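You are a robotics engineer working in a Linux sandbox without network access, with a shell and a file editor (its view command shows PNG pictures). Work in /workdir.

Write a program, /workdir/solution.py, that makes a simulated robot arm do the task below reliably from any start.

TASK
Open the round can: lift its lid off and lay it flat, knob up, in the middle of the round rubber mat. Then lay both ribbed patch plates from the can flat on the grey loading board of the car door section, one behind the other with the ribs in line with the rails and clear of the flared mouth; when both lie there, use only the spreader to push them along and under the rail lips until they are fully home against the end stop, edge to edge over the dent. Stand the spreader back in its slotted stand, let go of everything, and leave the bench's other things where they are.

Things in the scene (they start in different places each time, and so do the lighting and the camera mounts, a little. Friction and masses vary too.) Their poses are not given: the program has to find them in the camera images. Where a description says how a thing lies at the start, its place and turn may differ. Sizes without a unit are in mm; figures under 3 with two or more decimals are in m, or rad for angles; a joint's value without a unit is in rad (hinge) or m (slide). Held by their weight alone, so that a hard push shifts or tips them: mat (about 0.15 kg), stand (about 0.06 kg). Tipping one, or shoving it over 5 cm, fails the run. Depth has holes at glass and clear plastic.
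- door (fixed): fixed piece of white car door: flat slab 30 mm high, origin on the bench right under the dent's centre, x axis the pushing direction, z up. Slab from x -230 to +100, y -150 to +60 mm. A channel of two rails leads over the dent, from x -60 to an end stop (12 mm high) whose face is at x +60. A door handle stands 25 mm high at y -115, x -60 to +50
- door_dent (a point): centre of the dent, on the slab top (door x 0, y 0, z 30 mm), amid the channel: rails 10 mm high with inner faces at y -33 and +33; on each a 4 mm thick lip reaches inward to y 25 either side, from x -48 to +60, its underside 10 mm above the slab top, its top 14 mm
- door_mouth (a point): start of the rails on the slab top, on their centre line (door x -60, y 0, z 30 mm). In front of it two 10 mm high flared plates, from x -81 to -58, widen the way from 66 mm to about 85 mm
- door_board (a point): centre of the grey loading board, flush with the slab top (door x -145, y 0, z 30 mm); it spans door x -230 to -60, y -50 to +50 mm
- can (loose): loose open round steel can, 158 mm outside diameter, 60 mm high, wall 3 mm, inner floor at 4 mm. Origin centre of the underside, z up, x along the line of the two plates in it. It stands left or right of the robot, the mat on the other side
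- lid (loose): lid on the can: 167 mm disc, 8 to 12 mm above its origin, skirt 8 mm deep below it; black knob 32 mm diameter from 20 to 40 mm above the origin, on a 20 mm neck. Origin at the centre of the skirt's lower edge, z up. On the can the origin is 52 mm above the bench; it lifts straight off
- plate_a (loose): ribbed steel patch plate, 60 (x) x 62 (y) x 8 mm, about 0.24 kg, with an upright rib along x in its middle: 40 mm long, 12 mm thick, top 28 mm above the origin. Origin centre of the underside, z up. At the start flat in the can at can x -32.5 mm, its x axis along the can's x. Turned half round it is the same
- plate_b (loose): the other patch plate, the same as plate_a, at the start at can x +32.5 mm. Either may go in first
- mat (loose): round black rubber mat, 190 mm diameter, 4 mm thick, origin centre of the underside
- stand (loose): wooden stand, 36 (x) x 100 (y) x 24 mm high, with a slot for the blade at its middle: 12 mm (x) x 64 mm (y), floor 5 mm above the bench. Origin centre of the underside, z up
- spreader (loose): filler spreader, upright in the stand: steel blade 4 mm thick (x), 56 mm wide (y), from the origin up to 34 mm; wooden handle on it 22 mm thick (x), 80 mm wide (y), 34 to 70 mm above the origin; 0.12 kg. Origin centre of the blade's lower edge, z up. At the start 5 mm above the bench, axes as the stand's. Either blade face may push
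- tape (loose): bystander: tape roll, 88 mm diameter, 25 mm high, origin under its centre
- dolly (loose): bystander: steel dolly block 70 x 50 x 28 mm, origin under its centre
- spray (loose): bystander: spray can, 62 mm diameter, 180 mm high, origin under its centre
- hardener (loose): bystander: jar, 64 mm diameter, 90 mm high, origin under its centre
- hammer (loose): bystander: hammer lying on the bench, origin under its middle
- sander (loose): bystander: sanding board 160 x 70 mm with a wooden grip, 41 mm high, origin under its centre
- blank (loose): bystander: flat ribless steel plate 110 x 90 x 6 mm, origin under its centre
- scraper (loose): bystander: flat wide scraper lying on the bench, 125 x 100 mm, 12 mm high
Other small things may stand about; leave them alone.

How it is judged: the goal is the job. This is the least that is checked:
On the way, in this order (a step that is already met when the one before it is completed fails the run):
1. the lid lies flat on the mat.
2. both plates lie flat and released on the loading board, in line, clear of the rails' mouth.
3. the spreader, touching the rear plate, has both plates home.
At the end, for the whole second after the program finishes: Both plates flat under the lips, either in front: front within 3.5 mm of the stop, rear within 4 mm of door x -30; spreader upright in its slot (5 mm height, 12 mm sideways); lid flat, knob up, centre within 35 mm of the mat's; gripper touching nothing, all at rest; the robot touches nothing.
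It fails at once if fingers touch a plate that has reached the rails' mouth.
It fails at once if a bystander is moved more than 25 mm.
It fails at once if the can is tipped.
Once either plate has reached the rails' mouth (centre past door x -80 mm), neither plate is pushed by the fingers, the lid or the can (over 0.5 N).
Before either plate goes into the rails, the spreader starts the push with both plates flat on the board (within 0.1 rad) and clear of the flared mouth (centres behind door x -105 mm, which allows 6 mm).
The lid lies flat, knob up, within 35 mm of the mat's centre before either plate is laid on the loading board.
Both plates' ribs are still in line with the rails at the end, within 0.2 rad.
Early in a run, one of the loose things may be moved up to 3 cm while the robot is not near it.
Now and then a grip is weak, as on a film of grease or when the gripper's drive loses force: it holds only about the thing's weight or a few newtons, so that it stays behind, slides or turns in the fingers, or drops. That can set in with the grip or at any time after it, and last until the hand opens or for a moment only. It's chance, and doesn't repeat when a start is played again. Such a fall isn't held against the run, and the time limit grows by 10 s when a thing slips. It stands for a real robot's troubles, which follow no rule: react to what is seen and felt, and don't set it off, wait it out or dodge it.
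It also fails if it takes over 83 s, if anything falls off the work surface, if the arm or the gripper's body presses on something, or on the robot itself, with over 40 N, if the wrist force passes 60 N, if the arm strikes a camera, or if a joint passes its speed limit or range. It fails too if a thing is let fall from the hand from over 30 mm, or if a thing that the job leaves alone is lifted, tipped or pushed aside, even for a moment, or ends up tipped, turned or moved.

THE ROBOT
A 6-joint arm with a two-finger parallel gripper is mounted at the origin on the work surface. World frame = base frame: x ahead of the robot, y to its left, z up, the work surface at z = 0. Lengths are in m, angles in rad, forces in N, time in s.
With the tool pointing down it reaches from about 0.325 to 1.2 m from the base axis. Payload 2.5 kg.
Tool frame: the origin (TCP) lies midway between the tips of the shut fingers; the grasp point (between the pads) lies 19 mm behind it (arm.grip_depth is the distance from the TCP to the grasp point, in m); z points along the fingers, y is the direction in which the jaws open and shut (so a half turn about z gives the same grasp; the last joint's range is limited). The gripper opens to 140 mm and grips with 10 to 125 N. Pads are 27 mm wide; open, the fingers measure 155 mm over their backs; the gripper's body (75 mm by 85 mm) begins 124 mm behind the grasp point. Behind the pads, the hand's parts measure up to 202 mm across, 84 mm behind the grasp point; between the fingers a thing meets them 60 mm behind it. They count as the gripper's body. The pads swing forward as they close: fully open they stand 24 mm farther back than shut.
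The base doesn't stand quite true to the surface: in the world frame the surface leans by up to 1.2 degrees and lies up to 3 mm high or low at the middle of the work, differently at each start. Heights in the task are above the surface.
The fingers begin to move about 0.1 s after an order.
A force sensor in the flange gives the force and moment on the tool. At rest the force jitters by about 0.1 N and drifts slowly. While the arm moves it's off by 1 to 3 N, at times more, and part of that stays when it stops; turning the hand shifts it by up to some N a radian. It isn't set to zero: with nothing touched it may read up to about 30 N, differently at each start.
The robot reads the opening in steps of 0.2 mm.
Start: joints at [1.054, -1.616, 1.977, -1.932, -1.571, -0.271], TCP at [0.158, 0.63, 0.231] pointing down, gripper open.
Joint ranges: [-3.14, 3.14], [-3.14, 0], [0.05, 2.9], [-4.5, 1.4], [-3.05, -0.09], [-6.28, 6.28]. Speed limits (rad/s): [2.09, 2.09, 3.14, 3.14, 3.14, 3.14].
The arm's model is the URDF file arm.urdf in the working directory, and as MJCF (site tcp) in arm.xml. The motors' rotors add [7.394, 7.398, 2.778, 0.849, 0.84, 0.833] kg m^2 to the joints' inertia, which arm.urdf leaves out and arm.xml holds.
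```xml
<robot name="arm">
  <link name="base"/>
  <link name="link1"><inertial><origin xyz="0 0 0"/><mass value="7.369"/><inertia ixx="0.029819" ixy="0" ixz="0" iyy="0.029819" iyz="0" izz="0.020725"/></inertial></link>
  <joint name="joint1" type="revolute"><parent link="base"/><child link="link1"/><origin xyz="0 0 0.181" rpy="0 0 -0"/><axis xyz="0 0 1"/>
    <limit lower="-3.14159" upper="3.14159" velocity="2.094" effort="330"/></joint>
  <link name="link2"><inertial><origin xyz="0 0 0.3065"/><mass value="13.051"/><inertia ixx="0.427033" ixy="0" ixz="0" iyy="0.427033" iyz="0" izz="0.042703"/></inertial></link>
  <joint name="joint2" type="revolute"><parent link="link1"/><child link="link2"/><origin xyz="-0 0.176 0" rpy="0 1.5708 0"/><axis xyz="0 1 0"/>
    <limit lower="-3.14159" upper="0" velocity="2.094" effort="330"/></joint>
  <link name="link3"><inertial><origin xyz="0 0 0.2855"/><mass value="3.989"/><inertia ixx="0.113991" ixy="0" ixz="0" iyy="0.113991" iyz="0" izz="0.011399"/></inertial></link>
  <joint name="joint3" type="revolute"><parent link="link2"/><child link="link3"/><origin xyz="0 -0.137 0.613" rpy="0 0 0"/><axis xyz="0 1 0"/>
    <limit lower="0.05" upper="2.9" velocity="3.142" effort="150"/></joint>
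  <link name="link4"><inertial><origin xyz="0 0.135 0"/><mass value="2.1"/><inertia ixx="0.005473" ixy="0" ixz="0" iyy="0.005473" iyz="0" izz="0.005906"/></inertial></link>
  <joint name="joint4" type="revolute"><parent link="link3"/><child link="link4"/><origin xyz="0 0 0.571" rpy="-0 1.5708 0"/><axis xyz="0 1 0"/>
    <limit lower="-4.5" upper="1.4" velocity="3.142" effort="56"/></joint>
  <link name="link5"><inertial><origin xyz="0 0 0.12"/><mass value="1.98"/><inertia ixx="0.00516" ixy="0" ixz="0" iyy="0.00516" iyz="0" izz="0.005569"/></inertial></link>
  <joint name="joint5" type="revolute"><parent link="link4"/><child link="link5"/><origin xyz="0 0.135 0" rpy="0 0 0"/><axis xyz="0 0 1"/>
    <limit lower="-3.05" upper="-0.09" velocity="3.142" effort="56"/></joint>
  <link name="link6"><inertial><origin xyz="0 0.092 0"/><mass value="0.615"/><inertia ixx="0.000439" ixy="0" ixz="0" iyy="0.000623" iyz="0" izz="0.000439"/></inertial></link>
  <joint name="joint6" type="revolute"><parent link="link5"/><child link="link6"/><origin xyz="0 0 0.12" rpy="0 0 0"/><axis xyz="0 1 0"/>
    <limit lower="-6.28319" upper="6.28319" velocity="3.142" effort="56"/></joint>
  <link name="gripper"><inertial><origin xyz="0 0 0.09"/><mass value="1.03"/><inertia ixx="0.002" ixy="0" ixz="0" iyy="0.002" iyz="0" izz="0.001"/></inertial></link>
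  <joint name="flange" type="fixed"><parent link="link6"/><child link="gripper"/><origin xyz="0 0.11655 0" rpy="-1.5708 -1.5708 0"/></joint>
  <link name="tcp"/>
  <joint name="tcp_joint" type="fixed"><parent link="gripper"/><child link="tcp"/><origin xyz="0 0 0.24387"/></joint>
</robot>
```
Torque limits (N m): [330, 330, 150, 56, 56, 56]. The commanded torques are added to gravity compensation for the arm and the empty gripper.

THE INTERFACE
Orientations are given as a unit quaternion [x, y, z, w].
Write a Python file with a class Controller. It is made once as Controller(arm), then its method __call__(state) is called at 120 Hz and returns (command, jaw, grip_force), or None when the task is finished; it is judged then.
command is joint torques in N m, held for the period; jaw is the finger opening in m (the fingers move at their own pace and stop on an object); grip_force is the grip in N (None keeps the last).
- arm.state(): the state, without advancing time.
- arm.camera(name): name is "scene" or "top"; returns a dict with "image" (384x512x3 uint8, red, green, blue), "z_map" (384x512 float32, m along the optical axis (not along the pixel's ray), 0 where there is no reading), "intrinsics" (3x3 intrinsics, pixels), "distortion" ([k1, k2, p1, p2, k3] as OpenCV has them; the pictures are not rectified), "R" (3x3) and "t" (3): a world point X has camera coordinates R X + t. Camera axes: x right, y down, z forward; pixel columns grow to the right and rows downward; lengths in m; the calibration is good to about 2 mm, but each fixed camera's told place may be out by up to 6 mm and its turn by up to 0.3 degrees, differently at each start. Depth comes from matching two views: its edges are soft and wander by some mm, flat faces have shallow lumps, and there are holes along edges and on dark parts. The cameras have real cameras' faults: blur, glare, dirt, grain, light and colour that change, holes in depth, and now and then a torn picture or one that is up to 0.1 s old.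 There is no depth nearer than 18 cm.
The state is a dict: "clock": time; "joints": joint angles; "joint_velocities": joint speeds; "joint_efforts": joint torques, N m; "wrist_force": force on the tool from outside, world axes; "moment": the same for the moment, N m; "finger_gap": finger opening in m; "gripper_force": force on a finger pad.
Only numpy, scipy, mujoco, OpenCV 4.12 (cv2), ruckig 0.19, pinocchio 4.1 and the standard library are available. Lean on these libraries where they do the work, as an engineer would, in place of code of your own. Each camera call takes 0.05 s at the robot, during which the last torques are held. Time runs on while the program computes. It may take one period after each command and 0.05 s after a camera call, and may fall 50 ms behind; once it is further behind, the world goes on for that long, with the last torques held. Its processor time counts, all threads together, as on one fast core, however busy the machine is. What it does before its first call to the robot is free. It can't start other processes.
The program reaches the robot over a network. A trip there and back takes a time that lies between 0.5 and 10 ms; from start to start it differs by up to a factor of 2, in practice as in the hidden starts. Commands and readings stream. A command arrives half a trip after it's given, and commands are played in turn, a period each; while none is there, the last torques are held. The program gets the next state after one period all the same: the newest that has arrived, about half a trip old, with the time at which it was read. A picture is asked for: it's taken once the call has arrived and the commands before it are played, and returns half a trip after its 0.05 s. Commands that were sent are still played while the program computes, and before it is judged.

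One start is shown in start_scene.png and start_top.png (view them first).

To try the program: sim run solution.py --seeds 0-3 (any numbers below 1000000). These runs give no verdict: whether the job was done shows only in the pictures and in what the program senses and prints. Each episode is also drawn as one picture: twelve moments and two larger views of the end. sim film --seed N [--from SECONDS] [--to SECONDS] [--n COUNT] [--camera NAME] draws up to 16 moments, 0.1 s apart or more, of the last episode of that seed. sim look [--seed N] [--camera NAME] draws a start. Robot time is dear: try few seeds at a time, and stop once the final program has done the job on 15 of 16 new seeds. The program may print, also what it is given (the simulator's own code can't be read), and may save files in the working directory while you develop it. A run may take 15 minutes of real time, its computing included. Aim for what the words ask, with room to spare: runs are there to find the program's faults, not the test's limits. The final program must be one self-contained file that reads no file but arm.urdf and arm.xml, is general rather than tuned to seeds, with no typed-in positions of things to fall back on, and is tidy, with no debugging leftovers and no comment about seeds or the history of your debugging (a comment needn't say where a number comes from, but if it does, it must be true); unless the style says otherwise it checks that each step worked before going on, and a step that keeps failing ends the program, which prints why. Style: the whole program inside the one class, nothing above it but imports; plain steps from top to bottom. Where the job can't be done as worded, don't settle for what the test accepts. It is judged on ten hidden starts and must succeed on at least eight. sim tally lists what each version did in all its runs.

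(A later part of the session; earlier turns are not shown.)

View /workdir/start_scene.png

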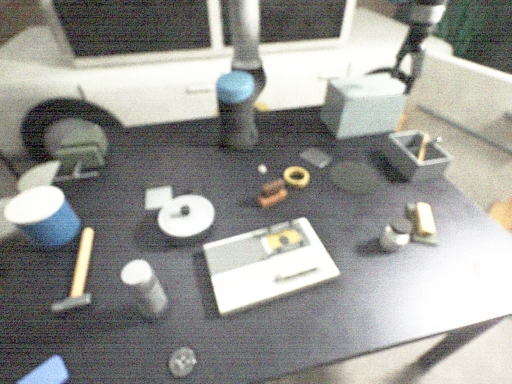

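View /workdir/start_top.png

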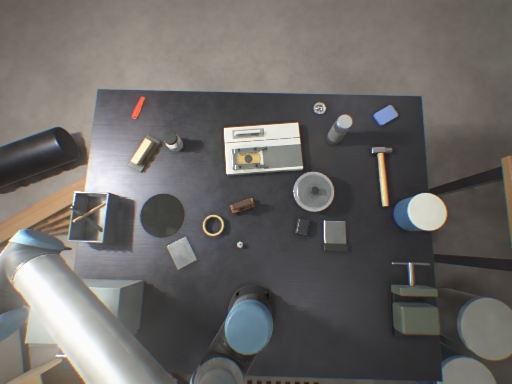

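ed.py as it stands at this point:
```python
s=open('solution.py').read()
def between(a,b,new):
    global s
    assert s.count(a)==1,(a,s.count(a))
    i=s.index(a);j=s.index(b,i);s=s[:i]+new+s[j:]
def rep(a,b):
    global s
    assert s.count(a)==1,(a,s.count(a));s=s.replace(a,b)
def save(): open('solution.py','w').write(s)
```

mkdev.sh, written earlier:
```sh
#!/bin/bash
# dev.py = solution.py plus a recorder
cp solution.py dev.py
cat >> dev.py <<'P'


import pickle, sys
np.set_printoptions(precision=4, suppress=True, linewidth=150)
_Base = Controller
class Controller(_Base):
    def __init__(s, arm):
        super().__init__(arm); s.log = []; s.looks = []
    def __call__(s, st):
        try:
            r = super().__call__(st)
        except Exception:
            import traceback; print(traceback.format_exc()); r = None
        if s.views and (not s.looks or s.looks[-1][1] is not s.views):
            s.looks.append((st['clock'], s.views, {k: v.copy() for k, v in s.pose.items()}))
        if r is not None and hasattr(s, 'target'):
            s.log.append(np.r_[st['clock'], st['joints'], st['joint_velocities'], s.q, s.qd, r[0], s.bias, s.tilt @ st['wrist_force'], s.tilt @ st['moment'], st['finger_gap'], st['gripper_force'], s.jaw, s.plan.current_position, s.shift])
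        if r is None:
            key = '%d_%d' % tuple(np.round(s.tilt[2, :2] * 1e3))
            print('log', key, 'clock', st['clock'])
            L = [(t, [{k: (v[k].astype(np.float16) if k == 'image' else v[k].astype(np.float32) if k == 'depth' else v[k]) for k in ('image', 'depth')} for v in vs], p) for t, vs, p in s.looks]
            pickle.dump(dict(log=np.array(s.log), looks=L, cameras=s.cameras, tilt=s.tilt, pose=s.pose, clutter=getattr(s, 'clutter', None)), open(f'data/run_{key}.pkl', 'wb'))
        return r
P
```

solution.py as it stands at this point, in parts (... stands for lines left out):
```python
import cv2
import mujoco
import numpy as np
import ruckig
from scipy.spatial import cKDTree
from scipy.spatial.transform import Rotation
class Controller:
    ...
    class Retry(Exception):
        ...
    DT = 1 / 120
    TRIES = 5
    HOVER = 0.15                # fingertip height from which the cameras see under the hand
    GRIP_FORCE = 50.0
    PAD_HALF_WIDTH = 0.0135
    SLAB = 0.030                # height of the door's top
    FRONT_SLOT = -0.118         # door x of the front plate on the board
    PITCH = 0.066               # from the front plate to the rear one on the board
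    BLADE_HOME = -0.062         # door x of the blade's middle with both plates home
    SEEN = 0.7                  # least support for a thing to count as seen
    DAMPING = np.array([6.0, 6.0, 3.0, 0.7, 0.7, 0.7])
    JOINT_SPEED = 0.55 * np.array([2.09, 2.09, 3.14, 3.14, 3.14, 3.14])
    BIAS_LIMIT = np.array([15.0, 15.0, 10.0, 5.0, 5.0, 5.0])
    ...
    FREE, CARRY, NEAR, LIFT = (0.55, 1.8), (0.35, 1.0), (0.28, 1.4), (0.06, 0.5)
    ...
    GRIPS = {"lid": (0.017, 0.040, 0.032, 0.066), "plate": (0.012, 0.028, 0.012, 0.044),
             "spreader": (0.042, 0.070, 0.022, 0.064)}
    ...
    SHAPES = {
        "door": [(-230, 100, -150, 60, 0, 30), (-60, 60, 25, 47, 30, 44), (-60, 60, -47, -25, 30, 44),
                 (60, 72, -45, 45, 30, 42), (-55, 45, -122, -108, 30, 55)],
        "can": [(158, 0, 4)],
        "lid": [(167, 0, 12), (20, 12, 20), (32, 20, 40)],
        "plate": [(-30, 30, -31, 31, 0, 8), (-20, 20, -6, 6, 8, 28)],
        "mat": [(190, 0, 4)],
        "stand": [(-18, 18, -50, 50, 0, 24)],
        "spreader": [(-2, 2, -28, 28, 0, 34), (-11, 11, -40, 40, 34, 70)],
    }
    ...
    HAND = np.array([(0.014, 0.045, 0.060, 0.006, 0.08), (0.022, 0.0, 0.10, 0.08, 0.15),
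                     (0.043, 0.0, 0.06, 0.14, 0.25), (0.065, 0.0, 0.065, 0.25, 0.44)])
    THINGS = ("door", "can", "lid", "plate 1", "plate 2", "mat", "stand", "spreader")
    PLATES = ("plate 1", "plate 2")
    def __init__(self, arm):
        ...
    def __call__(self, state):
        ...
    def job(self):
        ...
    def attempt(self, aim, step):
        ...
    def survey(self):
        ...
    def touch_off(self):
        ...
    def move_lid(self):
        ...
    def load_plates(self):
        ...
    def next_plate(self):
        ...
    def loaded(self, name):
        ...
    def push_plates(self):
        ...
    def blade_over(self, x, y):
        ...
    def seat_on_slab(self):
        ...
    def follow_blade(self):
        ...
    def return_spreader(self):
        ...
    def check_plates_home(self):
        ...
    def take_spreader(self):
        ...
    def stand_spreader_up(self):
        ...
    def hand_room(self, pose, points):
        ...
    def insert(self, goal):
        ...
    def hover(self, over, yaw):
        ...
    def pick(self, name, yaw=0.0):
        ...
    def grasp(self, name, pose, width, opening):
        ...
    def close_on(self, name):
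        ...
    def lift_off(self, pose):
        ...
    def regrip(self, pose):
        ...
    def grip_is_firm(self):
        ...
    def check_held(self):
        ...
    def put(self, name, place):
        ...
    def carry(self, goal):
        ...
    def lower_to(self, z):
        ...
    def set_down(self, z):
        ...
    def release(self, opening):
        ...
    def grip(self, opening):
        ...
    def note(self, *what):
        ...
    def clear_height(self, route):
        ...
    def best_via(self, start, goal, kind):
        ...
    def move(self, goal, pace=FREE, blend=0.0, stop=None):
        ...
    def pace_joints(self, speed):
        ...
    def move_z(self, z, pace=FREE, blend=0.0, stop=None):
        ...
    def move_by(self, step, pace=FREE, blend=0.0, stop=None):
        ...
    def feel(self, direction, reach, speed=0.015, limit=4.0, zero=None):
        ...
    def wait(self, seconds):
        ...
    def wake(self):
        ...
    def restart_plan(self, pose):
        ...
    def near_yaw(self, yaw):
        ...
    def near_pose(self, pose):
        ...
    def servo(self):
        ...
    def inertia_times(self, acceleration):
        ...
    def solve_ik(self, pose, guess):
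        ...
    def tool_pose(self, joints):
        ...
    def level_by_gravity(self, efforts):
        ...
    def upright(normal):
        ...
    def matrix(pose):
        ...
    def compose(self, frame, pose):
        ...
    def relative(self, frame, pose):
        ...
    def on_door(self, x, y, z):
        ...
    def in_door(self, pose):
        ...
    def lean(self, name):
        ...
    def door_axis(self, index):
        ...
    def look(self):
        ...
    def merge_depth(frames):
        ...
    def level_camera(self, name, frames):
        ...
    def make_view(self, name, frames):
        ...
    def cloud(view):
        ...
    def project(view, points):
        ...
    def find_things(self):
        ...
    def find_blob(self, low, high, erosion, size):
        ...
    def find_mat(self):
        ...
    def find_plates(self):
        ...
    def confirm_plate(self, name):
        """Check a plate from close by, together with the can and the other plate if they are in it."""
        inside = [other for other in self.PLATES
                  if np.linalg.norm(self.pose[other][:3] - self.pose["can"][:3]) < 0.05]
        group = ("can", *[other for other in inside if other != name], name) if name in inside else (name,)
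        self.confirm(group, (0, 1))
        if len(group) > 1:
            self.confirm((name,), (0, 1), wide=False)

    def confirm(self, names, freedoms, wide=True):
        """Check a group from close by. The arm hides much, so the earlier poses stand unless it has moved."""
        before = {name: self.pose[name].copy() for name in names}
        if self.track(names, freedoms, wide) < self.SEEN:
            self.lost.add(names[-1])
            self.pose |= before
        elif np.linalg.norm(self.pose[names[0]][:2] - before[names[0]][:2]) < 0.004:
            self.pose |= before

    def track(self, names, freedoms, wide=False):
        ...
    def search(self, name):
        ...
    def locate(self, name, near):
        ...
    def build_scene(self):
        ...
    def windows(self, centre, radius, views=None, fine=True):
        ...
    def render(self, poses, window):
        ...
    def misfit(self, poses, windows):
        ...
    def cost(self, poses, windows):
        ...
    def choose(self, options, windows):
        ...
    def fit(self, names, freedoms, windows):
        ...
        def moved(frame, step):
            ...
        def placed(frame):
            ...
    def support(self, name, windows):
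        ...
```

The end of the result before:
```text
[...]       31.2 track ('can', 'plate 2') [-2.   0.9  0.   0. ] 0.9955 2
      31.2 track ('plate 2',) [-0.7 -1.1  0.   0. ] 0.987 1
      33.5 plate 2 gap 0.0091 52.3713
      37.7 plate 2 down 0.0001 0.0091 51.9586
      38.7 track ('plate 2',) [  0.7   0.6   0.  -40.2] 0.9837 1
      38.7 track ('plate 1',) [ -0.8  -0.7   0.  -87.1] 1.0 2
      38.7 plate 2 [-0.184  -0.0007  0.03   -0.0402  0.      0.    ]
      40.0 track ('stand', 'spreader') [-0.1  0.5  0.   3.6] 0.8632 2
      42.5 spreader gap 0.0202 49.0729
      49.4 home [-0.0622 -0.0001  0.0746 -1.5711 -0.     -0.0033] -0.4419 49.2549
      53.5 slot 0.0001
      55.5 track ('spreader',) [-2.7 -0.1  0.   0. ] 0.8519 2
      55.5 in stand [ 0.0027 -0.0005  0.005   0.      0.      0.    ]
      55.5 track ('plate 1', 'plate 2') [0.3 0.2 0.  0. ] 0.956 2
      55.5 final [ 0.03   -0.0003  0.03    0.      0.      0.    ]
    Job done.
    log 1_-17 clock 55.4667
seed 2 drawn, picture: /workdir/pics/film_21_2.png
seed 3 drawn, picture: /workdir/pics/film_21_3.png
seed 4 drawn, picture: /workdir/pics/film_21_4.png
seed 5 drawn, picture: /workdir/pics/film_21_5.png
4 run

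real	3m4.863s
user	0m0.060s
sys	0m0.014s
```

```bash
cd /workdir; cat > edit3.py <<'E'
from ed import *
rep("self.confirm((name,), (0, 1), wide=False)","self.confirm((name,), (0, 1), wide=False, moved=0.008)")
rep("def confirm(self, names, freedoms, wide=True):","def confirm(self, names, freedoms, wide=True, moved=0.004):")
rep("before[names[0]][:2]) < 0.004:","before[names[0]][:2]) < moved:")
save()
E
python edit3.py; ./mkdev.sh
cat > inj.txt <<'E'

_Rec = Controller
class Controller(_Rec):
    MODE = 'XX'
    todo = None; until = -1; at = None
    def carry(s, goal):
        if s.todo is None:
            s.rng = np.random.default_rng(int(abs(s.tilt[2, 0]) * 1e3) + SALT); s.todo = {'lid', 'plate 1', 'plate 2'} if s.MODE == 'A' else {'spreader'}
        if s.held in s.todo:
            s.todo.discard(s.held); s.at = s.state['clock'] + s.rng.uniform(0.35, 1.5)
        yield from super().carry(goal)
    def __call__(s, st):
        r = super().__call__(st)
        if r is None: return r
        if s.at and st['clock'] > s.at:
            s.at = None; s.until = st['clock'] + 0.15; s.w = s.width; print('INJECT', s.held, st['clock'], np.round(s.plan.current_position, 3))
        return (r[0], s.w + 0.002, r[2]) if st['clock'] < s.until else r
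    def job(s):
        yield from s.survey()
        yield from s.touch_off()
        if s.MODE == 'A':
            yield from s.attempt("lid", s.move_lid)
            s.find_plates()
            yield from s.attempt("plates", s.load_plates)
        else:
            def out():
                yield from s.take_spreader()
                yield from s.carry(s.blade_over(-0.225, 0))
                yield from s.wait(.5); yield from s.move_by([0, 0, .001])
            try: yield from out()
            except s.Retry as e: print(e)
            yield from s.attempt("spreader", s.return_spreader)
E
cat > mkinj.sh <<'E'
./mkdev.sh; (cat dev.py; echo "SALT=$2"; sed "s/'XX'/'$1'/" inj.txt) > inj$1.py
E
sh mkinj.sh A 0; sh mkinj.sh B 0; sim run injA.py --seeds 6-9 | grep -v "track\| gap "; sim run injB.py --seeds 6-9 | grep -v " mat "
```

```text
seed 6: ran (35.85 s, 2.54 s of it while the program computed)
  peaks (forces smoothed over 0.04 s; joint_speed as a share of its limit): {'wrist_N': 21.25, 'joint_speed': 0.55}
  printed:
      0.1 mat 2.4625 1.2 0.54 0.304
      9.4 touch [ 0.0014 -0.002  -0.0003]
      11.1 mat 2.4906 1.2801 0.568 0.308
    INJECT lid 15.35 [ 0.57   0.057  0.109 -1.619  0.    -0.   ]
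       * 15.46 firm False lid 32.2 0.0301 [0.569 0.095 0.109]
    15.7 s: the lid slipped out of the fingers
      17.3 located lid [ 0.5446  0.159   0.0229 -0.2914 -0.2707 -0.0699] 0.9711
      17.3 mat 1.8433 2.2279 0.568 0.304
       * 21.68 firm True lid 50.2 0.0289 [0.541 0.161 0.039]
      24.9 lid down 0.001 0.0289 50.0076
      25.9 plates [np.float64(0.93), np.float64(0.97)]
    INJECT plate 1 31.9417 [ 0.523 -0.231  0.104 -0.426 -0.     0.   ]
       * 32.05 firm False plate 1 36.8 0.01 [ 0.535 -0.211  0.104]
    32.2 s: the plate 1 slipped out of the fingers
      33.8 located plate 1 [ 0.5453 -0.1722  0.0252  2.1033 -0.0034  2.431 ] 0.9677
    Stopped: plate 1 has fallen over and cannot be gripped from above
    log 15_-3 clock 33.7667
seed 7: ran (53.61 s, 3.18 s of it while the program computed)
  peaks (forces smoothed over 0.04 s; joint_speed as a share of its limit): {'wrist_N': 16.25, 'joint_speed': 0.55}
  printed:
      0.1 mat 3.5882 1.2 0.596 -0.312
      9.6 touch [ 0.0027 -0.0007 -0.0014]
      11.0 mat 3.64 2.9579 0.58 -0.32
    INJECT lid 14.75 [ 0.586  0.308  0.182 -1.684 -0.    -0.   ]
       * 14.86 firm False lid 32.5 0.0301 [0.582 0.281 0.182]
    15.1 s: the lid slipped out of the fingers
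      16.2 located lid [ 0.5659  0.1869  0.0312  0.1121 -0.1106  0.3608] 0.9694
      16.2 mat 1.9656 2.3656 0.58 -0.32
       * 20.52 firm True lid 50.7 0.0289 [0.565 0.181 0.047]
       * 20.68 firm False lid 37.9 0.0297 [0.565 0.179 0.051]
    20.9 s: the grip on the lid is weak; gripping anew
       * 21.92 firm True lid 49.8 0.0291 [0.565 0.181 0.047]
      26.7 lid down -0.0003 0.0291 49.5405
      27.8 plates [np.float64(0.91), np.float64(0.91)]
    INJECT plate 1 34.875 [ 0.535  0.038  0.104 -2.352  0.    -0.   ]
       * 34.98 firm False plate 1 37.0 0.01 [0.554 0.022 0.104]
    35.2 s: the plate 1 slipped out of the fingers
      36.7 located plate 1 [ 0.593   0.0026 -0.0015 -2.3103  0.      0.    ] 0.9746
       * 40.39 firm True plate 1 52.3 0.0092 [0.593 0.003 0.011]
      43.5 plate 1 down -0.0012 0.0092 51.7786
      44.5 plate 1 [-0.1199 -0.0002  0.03   -0.0156  0.      0.    ]
    INJECT plate 2 49.8417 [ 0.618  0.316  0.127 -2.919  0.    -0.   ]
       * 49.95 firm False plate 2 37.1 0.01 [0.614 0.291 0.127]
    50.1 s: the plate 2 slipped out of the fingers
      51.4 located plate 2 [ 0.5815  0.3552  0.0279  0.1306 -0.0276  2.4318] 0.9563
    Stopped: plate 2 has fallen over and cannot be gripped from above
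    log -9_-16 clock 51.3667
seed 8: ran (65.91 s, 3.34 s of it while the program computed)
  peaks (forces smoothed over 0.04 s; joint_speed as a share of its limit): {'wrist_N': 14.94, 'joint_speed': 0.55}
  printed:
      0.1 mat 3.0751 1.2 0.512 -0.284
      9.2 touch [-0.0029  0.0019 -0.0003]
      10.5 mat 3.1715 2.491 0.528 -0.28
    INJECT lid 14.5917 [ 0.564  0.184  0.109 -1.454 -0.     0.   ]
       * 14.7 firm False lid 32.4 0.0301 [0.569 0.146 0.109]
    14.9 s: the lid slipped out of the fingers
      16.7 located lid [ 0.5377  0.0787  0.0201 -0.0862 -0.2277  0.1076] 0.9705
      16.7 mat 2.3674 2.7288 0.532 -0.276
       * 21.07 firm True lid 50.2 0.0291 [0.534 0.077 0.037]
      24.9 lid down 0.0006 0.0291 49.9713
      26.0 plates [np.float64(0.9), np.float64(0.86)]
    INJECT plate 1 32.4917 [ 0.491  0.164  0.104 -0.608 -0.     0.   ]
       * 32.6 firm False plate 1 37.1 0.01 [0.507 0.146 0.104]
    32.8 s: the plate 1 slipped out of the fingers
      34.5 located plate 1 [ 0.5372  0.1283 -0.0012 -1.1444  0.      0.    ] 0.9585
       * 38.02 firm True plate 1 52.0 0.0092 [0.537 0.128 0.011]
       * 38.17 firm False plate 1 40.1 0.01 [0.537 0.128 0.014]
    38.4 s: the grip on the plate 1 is weak; gripping anew
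       * 39.22 firm True plate 1 50.8 0.0092 [0.537 0.128 0.011]
      42.5 plate 1 down -0.0012 0.0092 50.6066
      43.5 plate 1 [-0.1186  0.0003  0.03    0.0252  0.      0.    ]
      47.2 located plate 2 [0.5587 0.4226 0.0036 3.1045 0.     0.    ] 0.8624
       * 51.41 firm False plate 2 41.2 0.0099 [0.559 0.423 0.021]
    51.6 s: the grip on the plate 2 is weak; gripping anew
       * 52.5 firm True plate 2 51.9 0.0091 [0.559 0.423 0.016]
    INJECT plate 2 54.125 [ 0.536  0.207  0.104 -0.523  0.     0.   ]
       * 54.23 firm False plate 2 36.5 0.0102 [0.534 0.171 0.104]
    54.4 s: the plate 2 slipped out of the fingers
      56.2 located plate 2 [ 0.5371  0.1125 -0.0004 -0.0527  0.      0.    ] 0.9611
       * 59.71 firm True plate 2 52.0 0.0091 [0.537 0.112 0.012]
      63.2 plate 2 down -0.0002 0.0091 51.7778
      64.2 plate 2 [-0.1868 -0.0005  0.03    0.0333  0.      0.    ]
    Job done.
    log 7_2 clock 64.2417
seed 9: ran (57.63 s, 2.92 s of it while the program computed)
  peaks (forces smoothed over 0.04 s; joint_speed as a share of its limit): {'wrist_N': 21.21, 'joint_speed': 0.55}
  printed:
      0.1 mat 3.5565 1.2 0.548 0.352
      9.3 touch [-0.0012 -0.0002 -0.002 ]
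      11.0 mat 3.2624 1.7005 0.568 0.36
    INJECT lid 15.325 [ 0.618  0.053  0.109 -1.462  0.    -0.   ]
       * 15.43 firm False lid 32.2 0.0301 [0.613 0.091 0.109]
    15.6 s: the lid slipped out of the fingers
      17.3 located lid [ 0.5664  0.1973  0.0231  0.4656 -0.1451 -0.2576] 0.9726
      17.3 mat 2.6191 2.9741 0.568 0.364
       * 21.77 firm True lid 50.1 0.0291 [0.562 0.2   0.039]
      25.1 lid down 0.0007 0.0291 49.7943
      26.1 plates [np.float64(0.96), np.float64(0.88)]
    INJECT plate 1 32.6167 [ 0.645 -0.065  0.104 -1.546  0.     0.   ]
       * 32.73 firm False plate 1 36.4 0.0102 [ 0.659 -0.052  0.104]
    32.9 s: the plate 1 slipped out of the fingers
      34.6 located plate 1 [ 0.6708 -0.0376  0.0295 -1.0743  0.      0.    ] 0.9898
       * 38.03 firm True plate 1 52.8 0.0091 [ 0.671 -0.038  0.041]
      40.8 plate 1 down -0.0003 0.0091 52.3738
      41.8 plate 1 [-0.1182 -0.0002  0.03    0.0584  0.      0.    ]
    INJECT plate 2 47.1833 [ 0.668 -0.115  0.103 -1.463 -0.     0.   ]
       * 47.29 firm False plate 2 36.8 0.01 [ 0.668 -0.115  0.091]
    47.5 s: the plate 2 slipped out of the fingers
      49.1 located plate 2 [ 0.6708 -0.1117  0.029  -1.3972  0.      0.    ] 0.9931
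       * 52.47 firm True plate 2 53.0 0.0091 [ 0.671 -0.112  0.041]
      55.0 plate 2 down -0.0008 0.0091 52.3058
      56.0 plate 2 [-0.1844  0.0004  0.03   -0.0155  0.      0.    ]
    Job done.
    log 14_7 clock 55.9583
seed 6 drawn, picture: /workdir/pics/film_25_6.png
seed 7 drawn, picture: /workdir/pics/film_25_7.png
seed 8 drawn, picture: /workdir/pics/film_25_8.png
seed 9 drawn, picture: /workdir/pics/film_25_9.png
4 run
seed 6: ran (40.05 s, 1.07 s of it while the program computed)
  peaks (forces smoothed over 0.04 s; joint_speed as a share of its limit): {'wrist_N': 21.76, 'joint_speed': 0.55}
  printed:
      0.1 track ('can', 'lid') [ 2.8 -0.4  0.   0. ] 0.9374 2
      0.1 track ('stand', 'spreader') [-0.7  3.   0.  -7.3] 0.8698 2
      9.2 touch [ 0.0014 -0.0019 -0.0002]
      10.6 track ('stand', 'spreader') [-0.3  0.7  0.   2.7] 0.8844 2
      13.2 spreader gap 0.02 49.0436
    INJECT spreader 14.8333 [ 0.573 -0.126  0.134 -2.769 -0.    -0.   ]
       * 14.94 firm False spreader 27.6 0.021 [ 0.59  -0.134  0.134]
    the spreader slipped out of the fingers
      16.5 located spreader [ 0.6637 -0.3023  0.0101 -2.7425  1.5504  1.7356] 0.9379
      16.5 track ('stand',) [-0.5 -0.8  0.  -7.3] 0.9362 2
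      16.5 room [np.float64(-0.004), np.float64(-0.003), np.float64(-0.002), np.float64(-0.003), np.float64(0.003), np.float64(0.002)]
      21.4 spreader gap 0.0776 52.3498
       * 21.35 firm True spreader 52.3 0.0776 [ 0.654 -0.262  0.006]
      26.3 slot 0.0014
      29.5 located spreader [ 0.421  -0.0577  0.0046 -0.0548  0.      0.    ] 0.8667
      29.5 track ('stand',) [ -0.2  -2.3   0.  -19.8] 0.8701 2
      33.5 spreader gap 0.0202 49.0549
      36.4 slot -0.0003
      38.4 track ('spreader',) [-0.3  0.5  0.   0. ] 0.8641 2
      38.4 in stand [ 0.0003 -0.0005  0.005   0.      0.      0.    ]
    Job done.
    log 15_-3 clock 38.3917
seed 7: ran (18.29 s, 0.97 s of it while the program computed)
  peaks (forces smoothed over 0.04 s; joint_speed as a share of its limit): {'wrist_N': 16.5, 'joint_speed': 0.6}
  printed:
      0.1 track ('can', 'lid') [0.1 1.6 0.  0. ] 0.9379 2
      0.1 track ('stand', 'spreader') [-1.1  1.9  0.  77. ] 0.8702 2
      9.4 touch [ 0.0027 -0.0007 -0.0014]
      10.9 track ('stand', 'spreader') [0.  1.7 0.  1.9] 0.8033 2
      13.5 spreader gap 0.02 48.9768
    INJECT spreader 14.6417 [ 0.43  -0.065  0.231 -1.637  0.     0.   ]
       * 14.75 firm False spreader 27.8 0.021 [ 0.433 -0.068  0.237]
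    the spreader slipped out of the fingers
      16.2 located spreader [ 0.6006 -0.1744  0.0122 -0.94    1.5535 -2.8786] 0.9621
      16.2 track ('stand',) [-1.  -1.8  0.  15.8] 0.9204 2
      16.2 room [np.float64(-0.007), np.float64(-0.007), np.float64(-0.007), np.float64(-0.007), np.float64(-0.007), np.float64(-0.007)]
    Stopped: the spreader has fallen where the hand cannot stand it up
    log -9_-16 clock 16.2333
seed 8: ran (28.44 s, 0.82 s of it while the program computed)
  peaks (forces smoothed over 0.04 s; joint_speed as a share of its limit): {'wrist_N': 19.34, 'joint_speed': 0.54}
  printed:
      0.1 track ('can', 'lid') [ 0.7 -0.2  0.   0. ] 0.9529 2
      0.1 track ('stand', 'spreader') [ 0.4 -1.3  0.  28.4] 0.7952 2
      9.1 touch [-0.0029  0.0018 -0.0004]
      10.8 track ('stand', 'spreader') [  2.1  -0.8   0.  -12.5] 0.8049 2
      13.4 spreader gap 0.0202 49.0171
    INJECT spreader 14.85 [ 0.566 -0.065  0.134 -2.548  0.    -0.   ]
       * 14.96 firm False spreader 27.4 0.021 [ 0.597 -0.057  0.134]
    the spreader slipped out of the fingers
      16.4 located spreader [ 0.621  -0.0965 -0.0266 -2.0258  0.      0.    ] 0.9016
      16.4 track ('stand',) [ 1.  -1.8  0.  -8.1] 0.8421 2
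      20.2 spreader gap 0.0196 50.8453
       * 20.24 firm True spreader 50.8 0.0196 [ 0.621 -0.097  0.015]
      24.8 slot -0.007
      26.8 track ('spreader',) [-4.2  1.7  0.   0. ] 0.7057 2
      26.8 in stand [0.0045 0.0002 0.005  0.     0.     0.    ]
    Job done.
    log 7_2 clock 26.8333
seed 9: ran (24.44 s, 0.81 s of it while the program computed)
  peaks (forces smoothed over 0.04 s; joint_speed as a share of its limit): {'wrist_N': 20.55, 'joint_speed': 0.55}
  printed:
      0.1 track ('can', 'lid') [-0.9 -0.   0.   0. ] 0.9611 2
      0.1 track ('stand', 'spreader') [   -0.8    -2.1     0.  -6353.6] 0.9172 2
      9.3 touch [-0.0012 -0.0001 -0.002 ]
      10.6 track ('stand', 'spreader') [-0.2 -0.   0.   4.1] 0.9125 2
      13.1 spreader gap 0.02 49.1822
    INJECT spreader 14.8583 [ 0.617 -0.096  0.134 -2.687  0.    -0.   ]
       * 14.97 firm False spreader 27.8 0.021 [ 0.642 -0.124  0.134]
    the spreader slipped out of the fingers
      16.5 located spreader [ 0.7209 -0.1966  0.04    0.4477  1.5326 -1.2626] 0.9665
      16.5 track ('stand',) [ -1.6   0.2   0.  -32.6] 0.9921 2
      16.5 room [np.float64(-0.002), np.float64(-0.003), np.float64(-0.001), np.float64(-0.002), np.float64(-0.0), np.float64(-0.0)]
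      20.8 spreader gap 0.0774 52.6938
       * 20.82 firm True spreader 52.7 0.0774 [ 0.714 -0.15   0.036]
    Traceback (most recent call last):
      File "/workdir/injB.py", line 1097, in __call__
        r = super().__call__(st)
      File "/workdir/injB.py", line 93, in __call__
        return np.zeros(6) if self.resting else self.servo(), self.jaw, self.GRIP_FORCE
                                                ~~~~~~~~~~^^
      File "/workdir/injB.py", line 635, in servo
        self.arrived = self.planner.update(self.plan, self.plan_out) == ruckig.Result.Finished
                       ~~~~~~~~~~~~~~~~~~~^^^^^^^^^^^^^^^^^^^^^^^^^^
    ruckig.RuckigError: 
    [ruckig] error in step 2 in dof: 3 for t sync: 0.000000 input: 
    inp.synchronization = Synchronization.Phase
    inp.current_position = [0.4633016476248869, 0.07300735735646374, 0.152, -3.057615324681409, -1.1, -1.812206392886346e-17]
    inp.current_velocity = [-1.318389841742373e-16, 1.318389841742373e-16, 6.938893903907228e-18, 8.881784197001252e-16, 0, -2.081668171172169e-17]
    inp.current_acceleration = [0, 0, 0, 0, 0, 0]
    inp.target_position = [0.4633016476248868, 0.07300735735646381, 0.152, -3.05761532468141, -1.1, 6.938893903907228e-18]
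    inp.target_velocity = [0, 0, 0, 0, 0, 0]
    inp.target_acceleration = [0, 0, 0, 0, 0, 0]
    inp.max_velocity = [0.28, 0.28, 0.28, 1.6, 1.6, 1.6]
    inp.max_acceleration = [1.4, 1.4, 1.4, 6, 6, 6]
    inp.max_jerk = [16.8, 16.8, 16.8, 60, 60, 60]
    inp.max_position = [inf, inf, inf, inf, inf, inf]
    inp.min_position = [-inf, -inf, -inf, -inf, -inf, -inf]
    
    
    log 14_7 clock 23.1417
seed 6 drawn, picture: /workdir/pics/film_29_6.png
seed 7 drawn, picture: /workdir/pics/film_29_7.png
seed 8 drawn, picture: /workdir/pics/film_29_8.png
seed 9 drawn, picture: /workdir/pics/film_29_9.png
4 run
```

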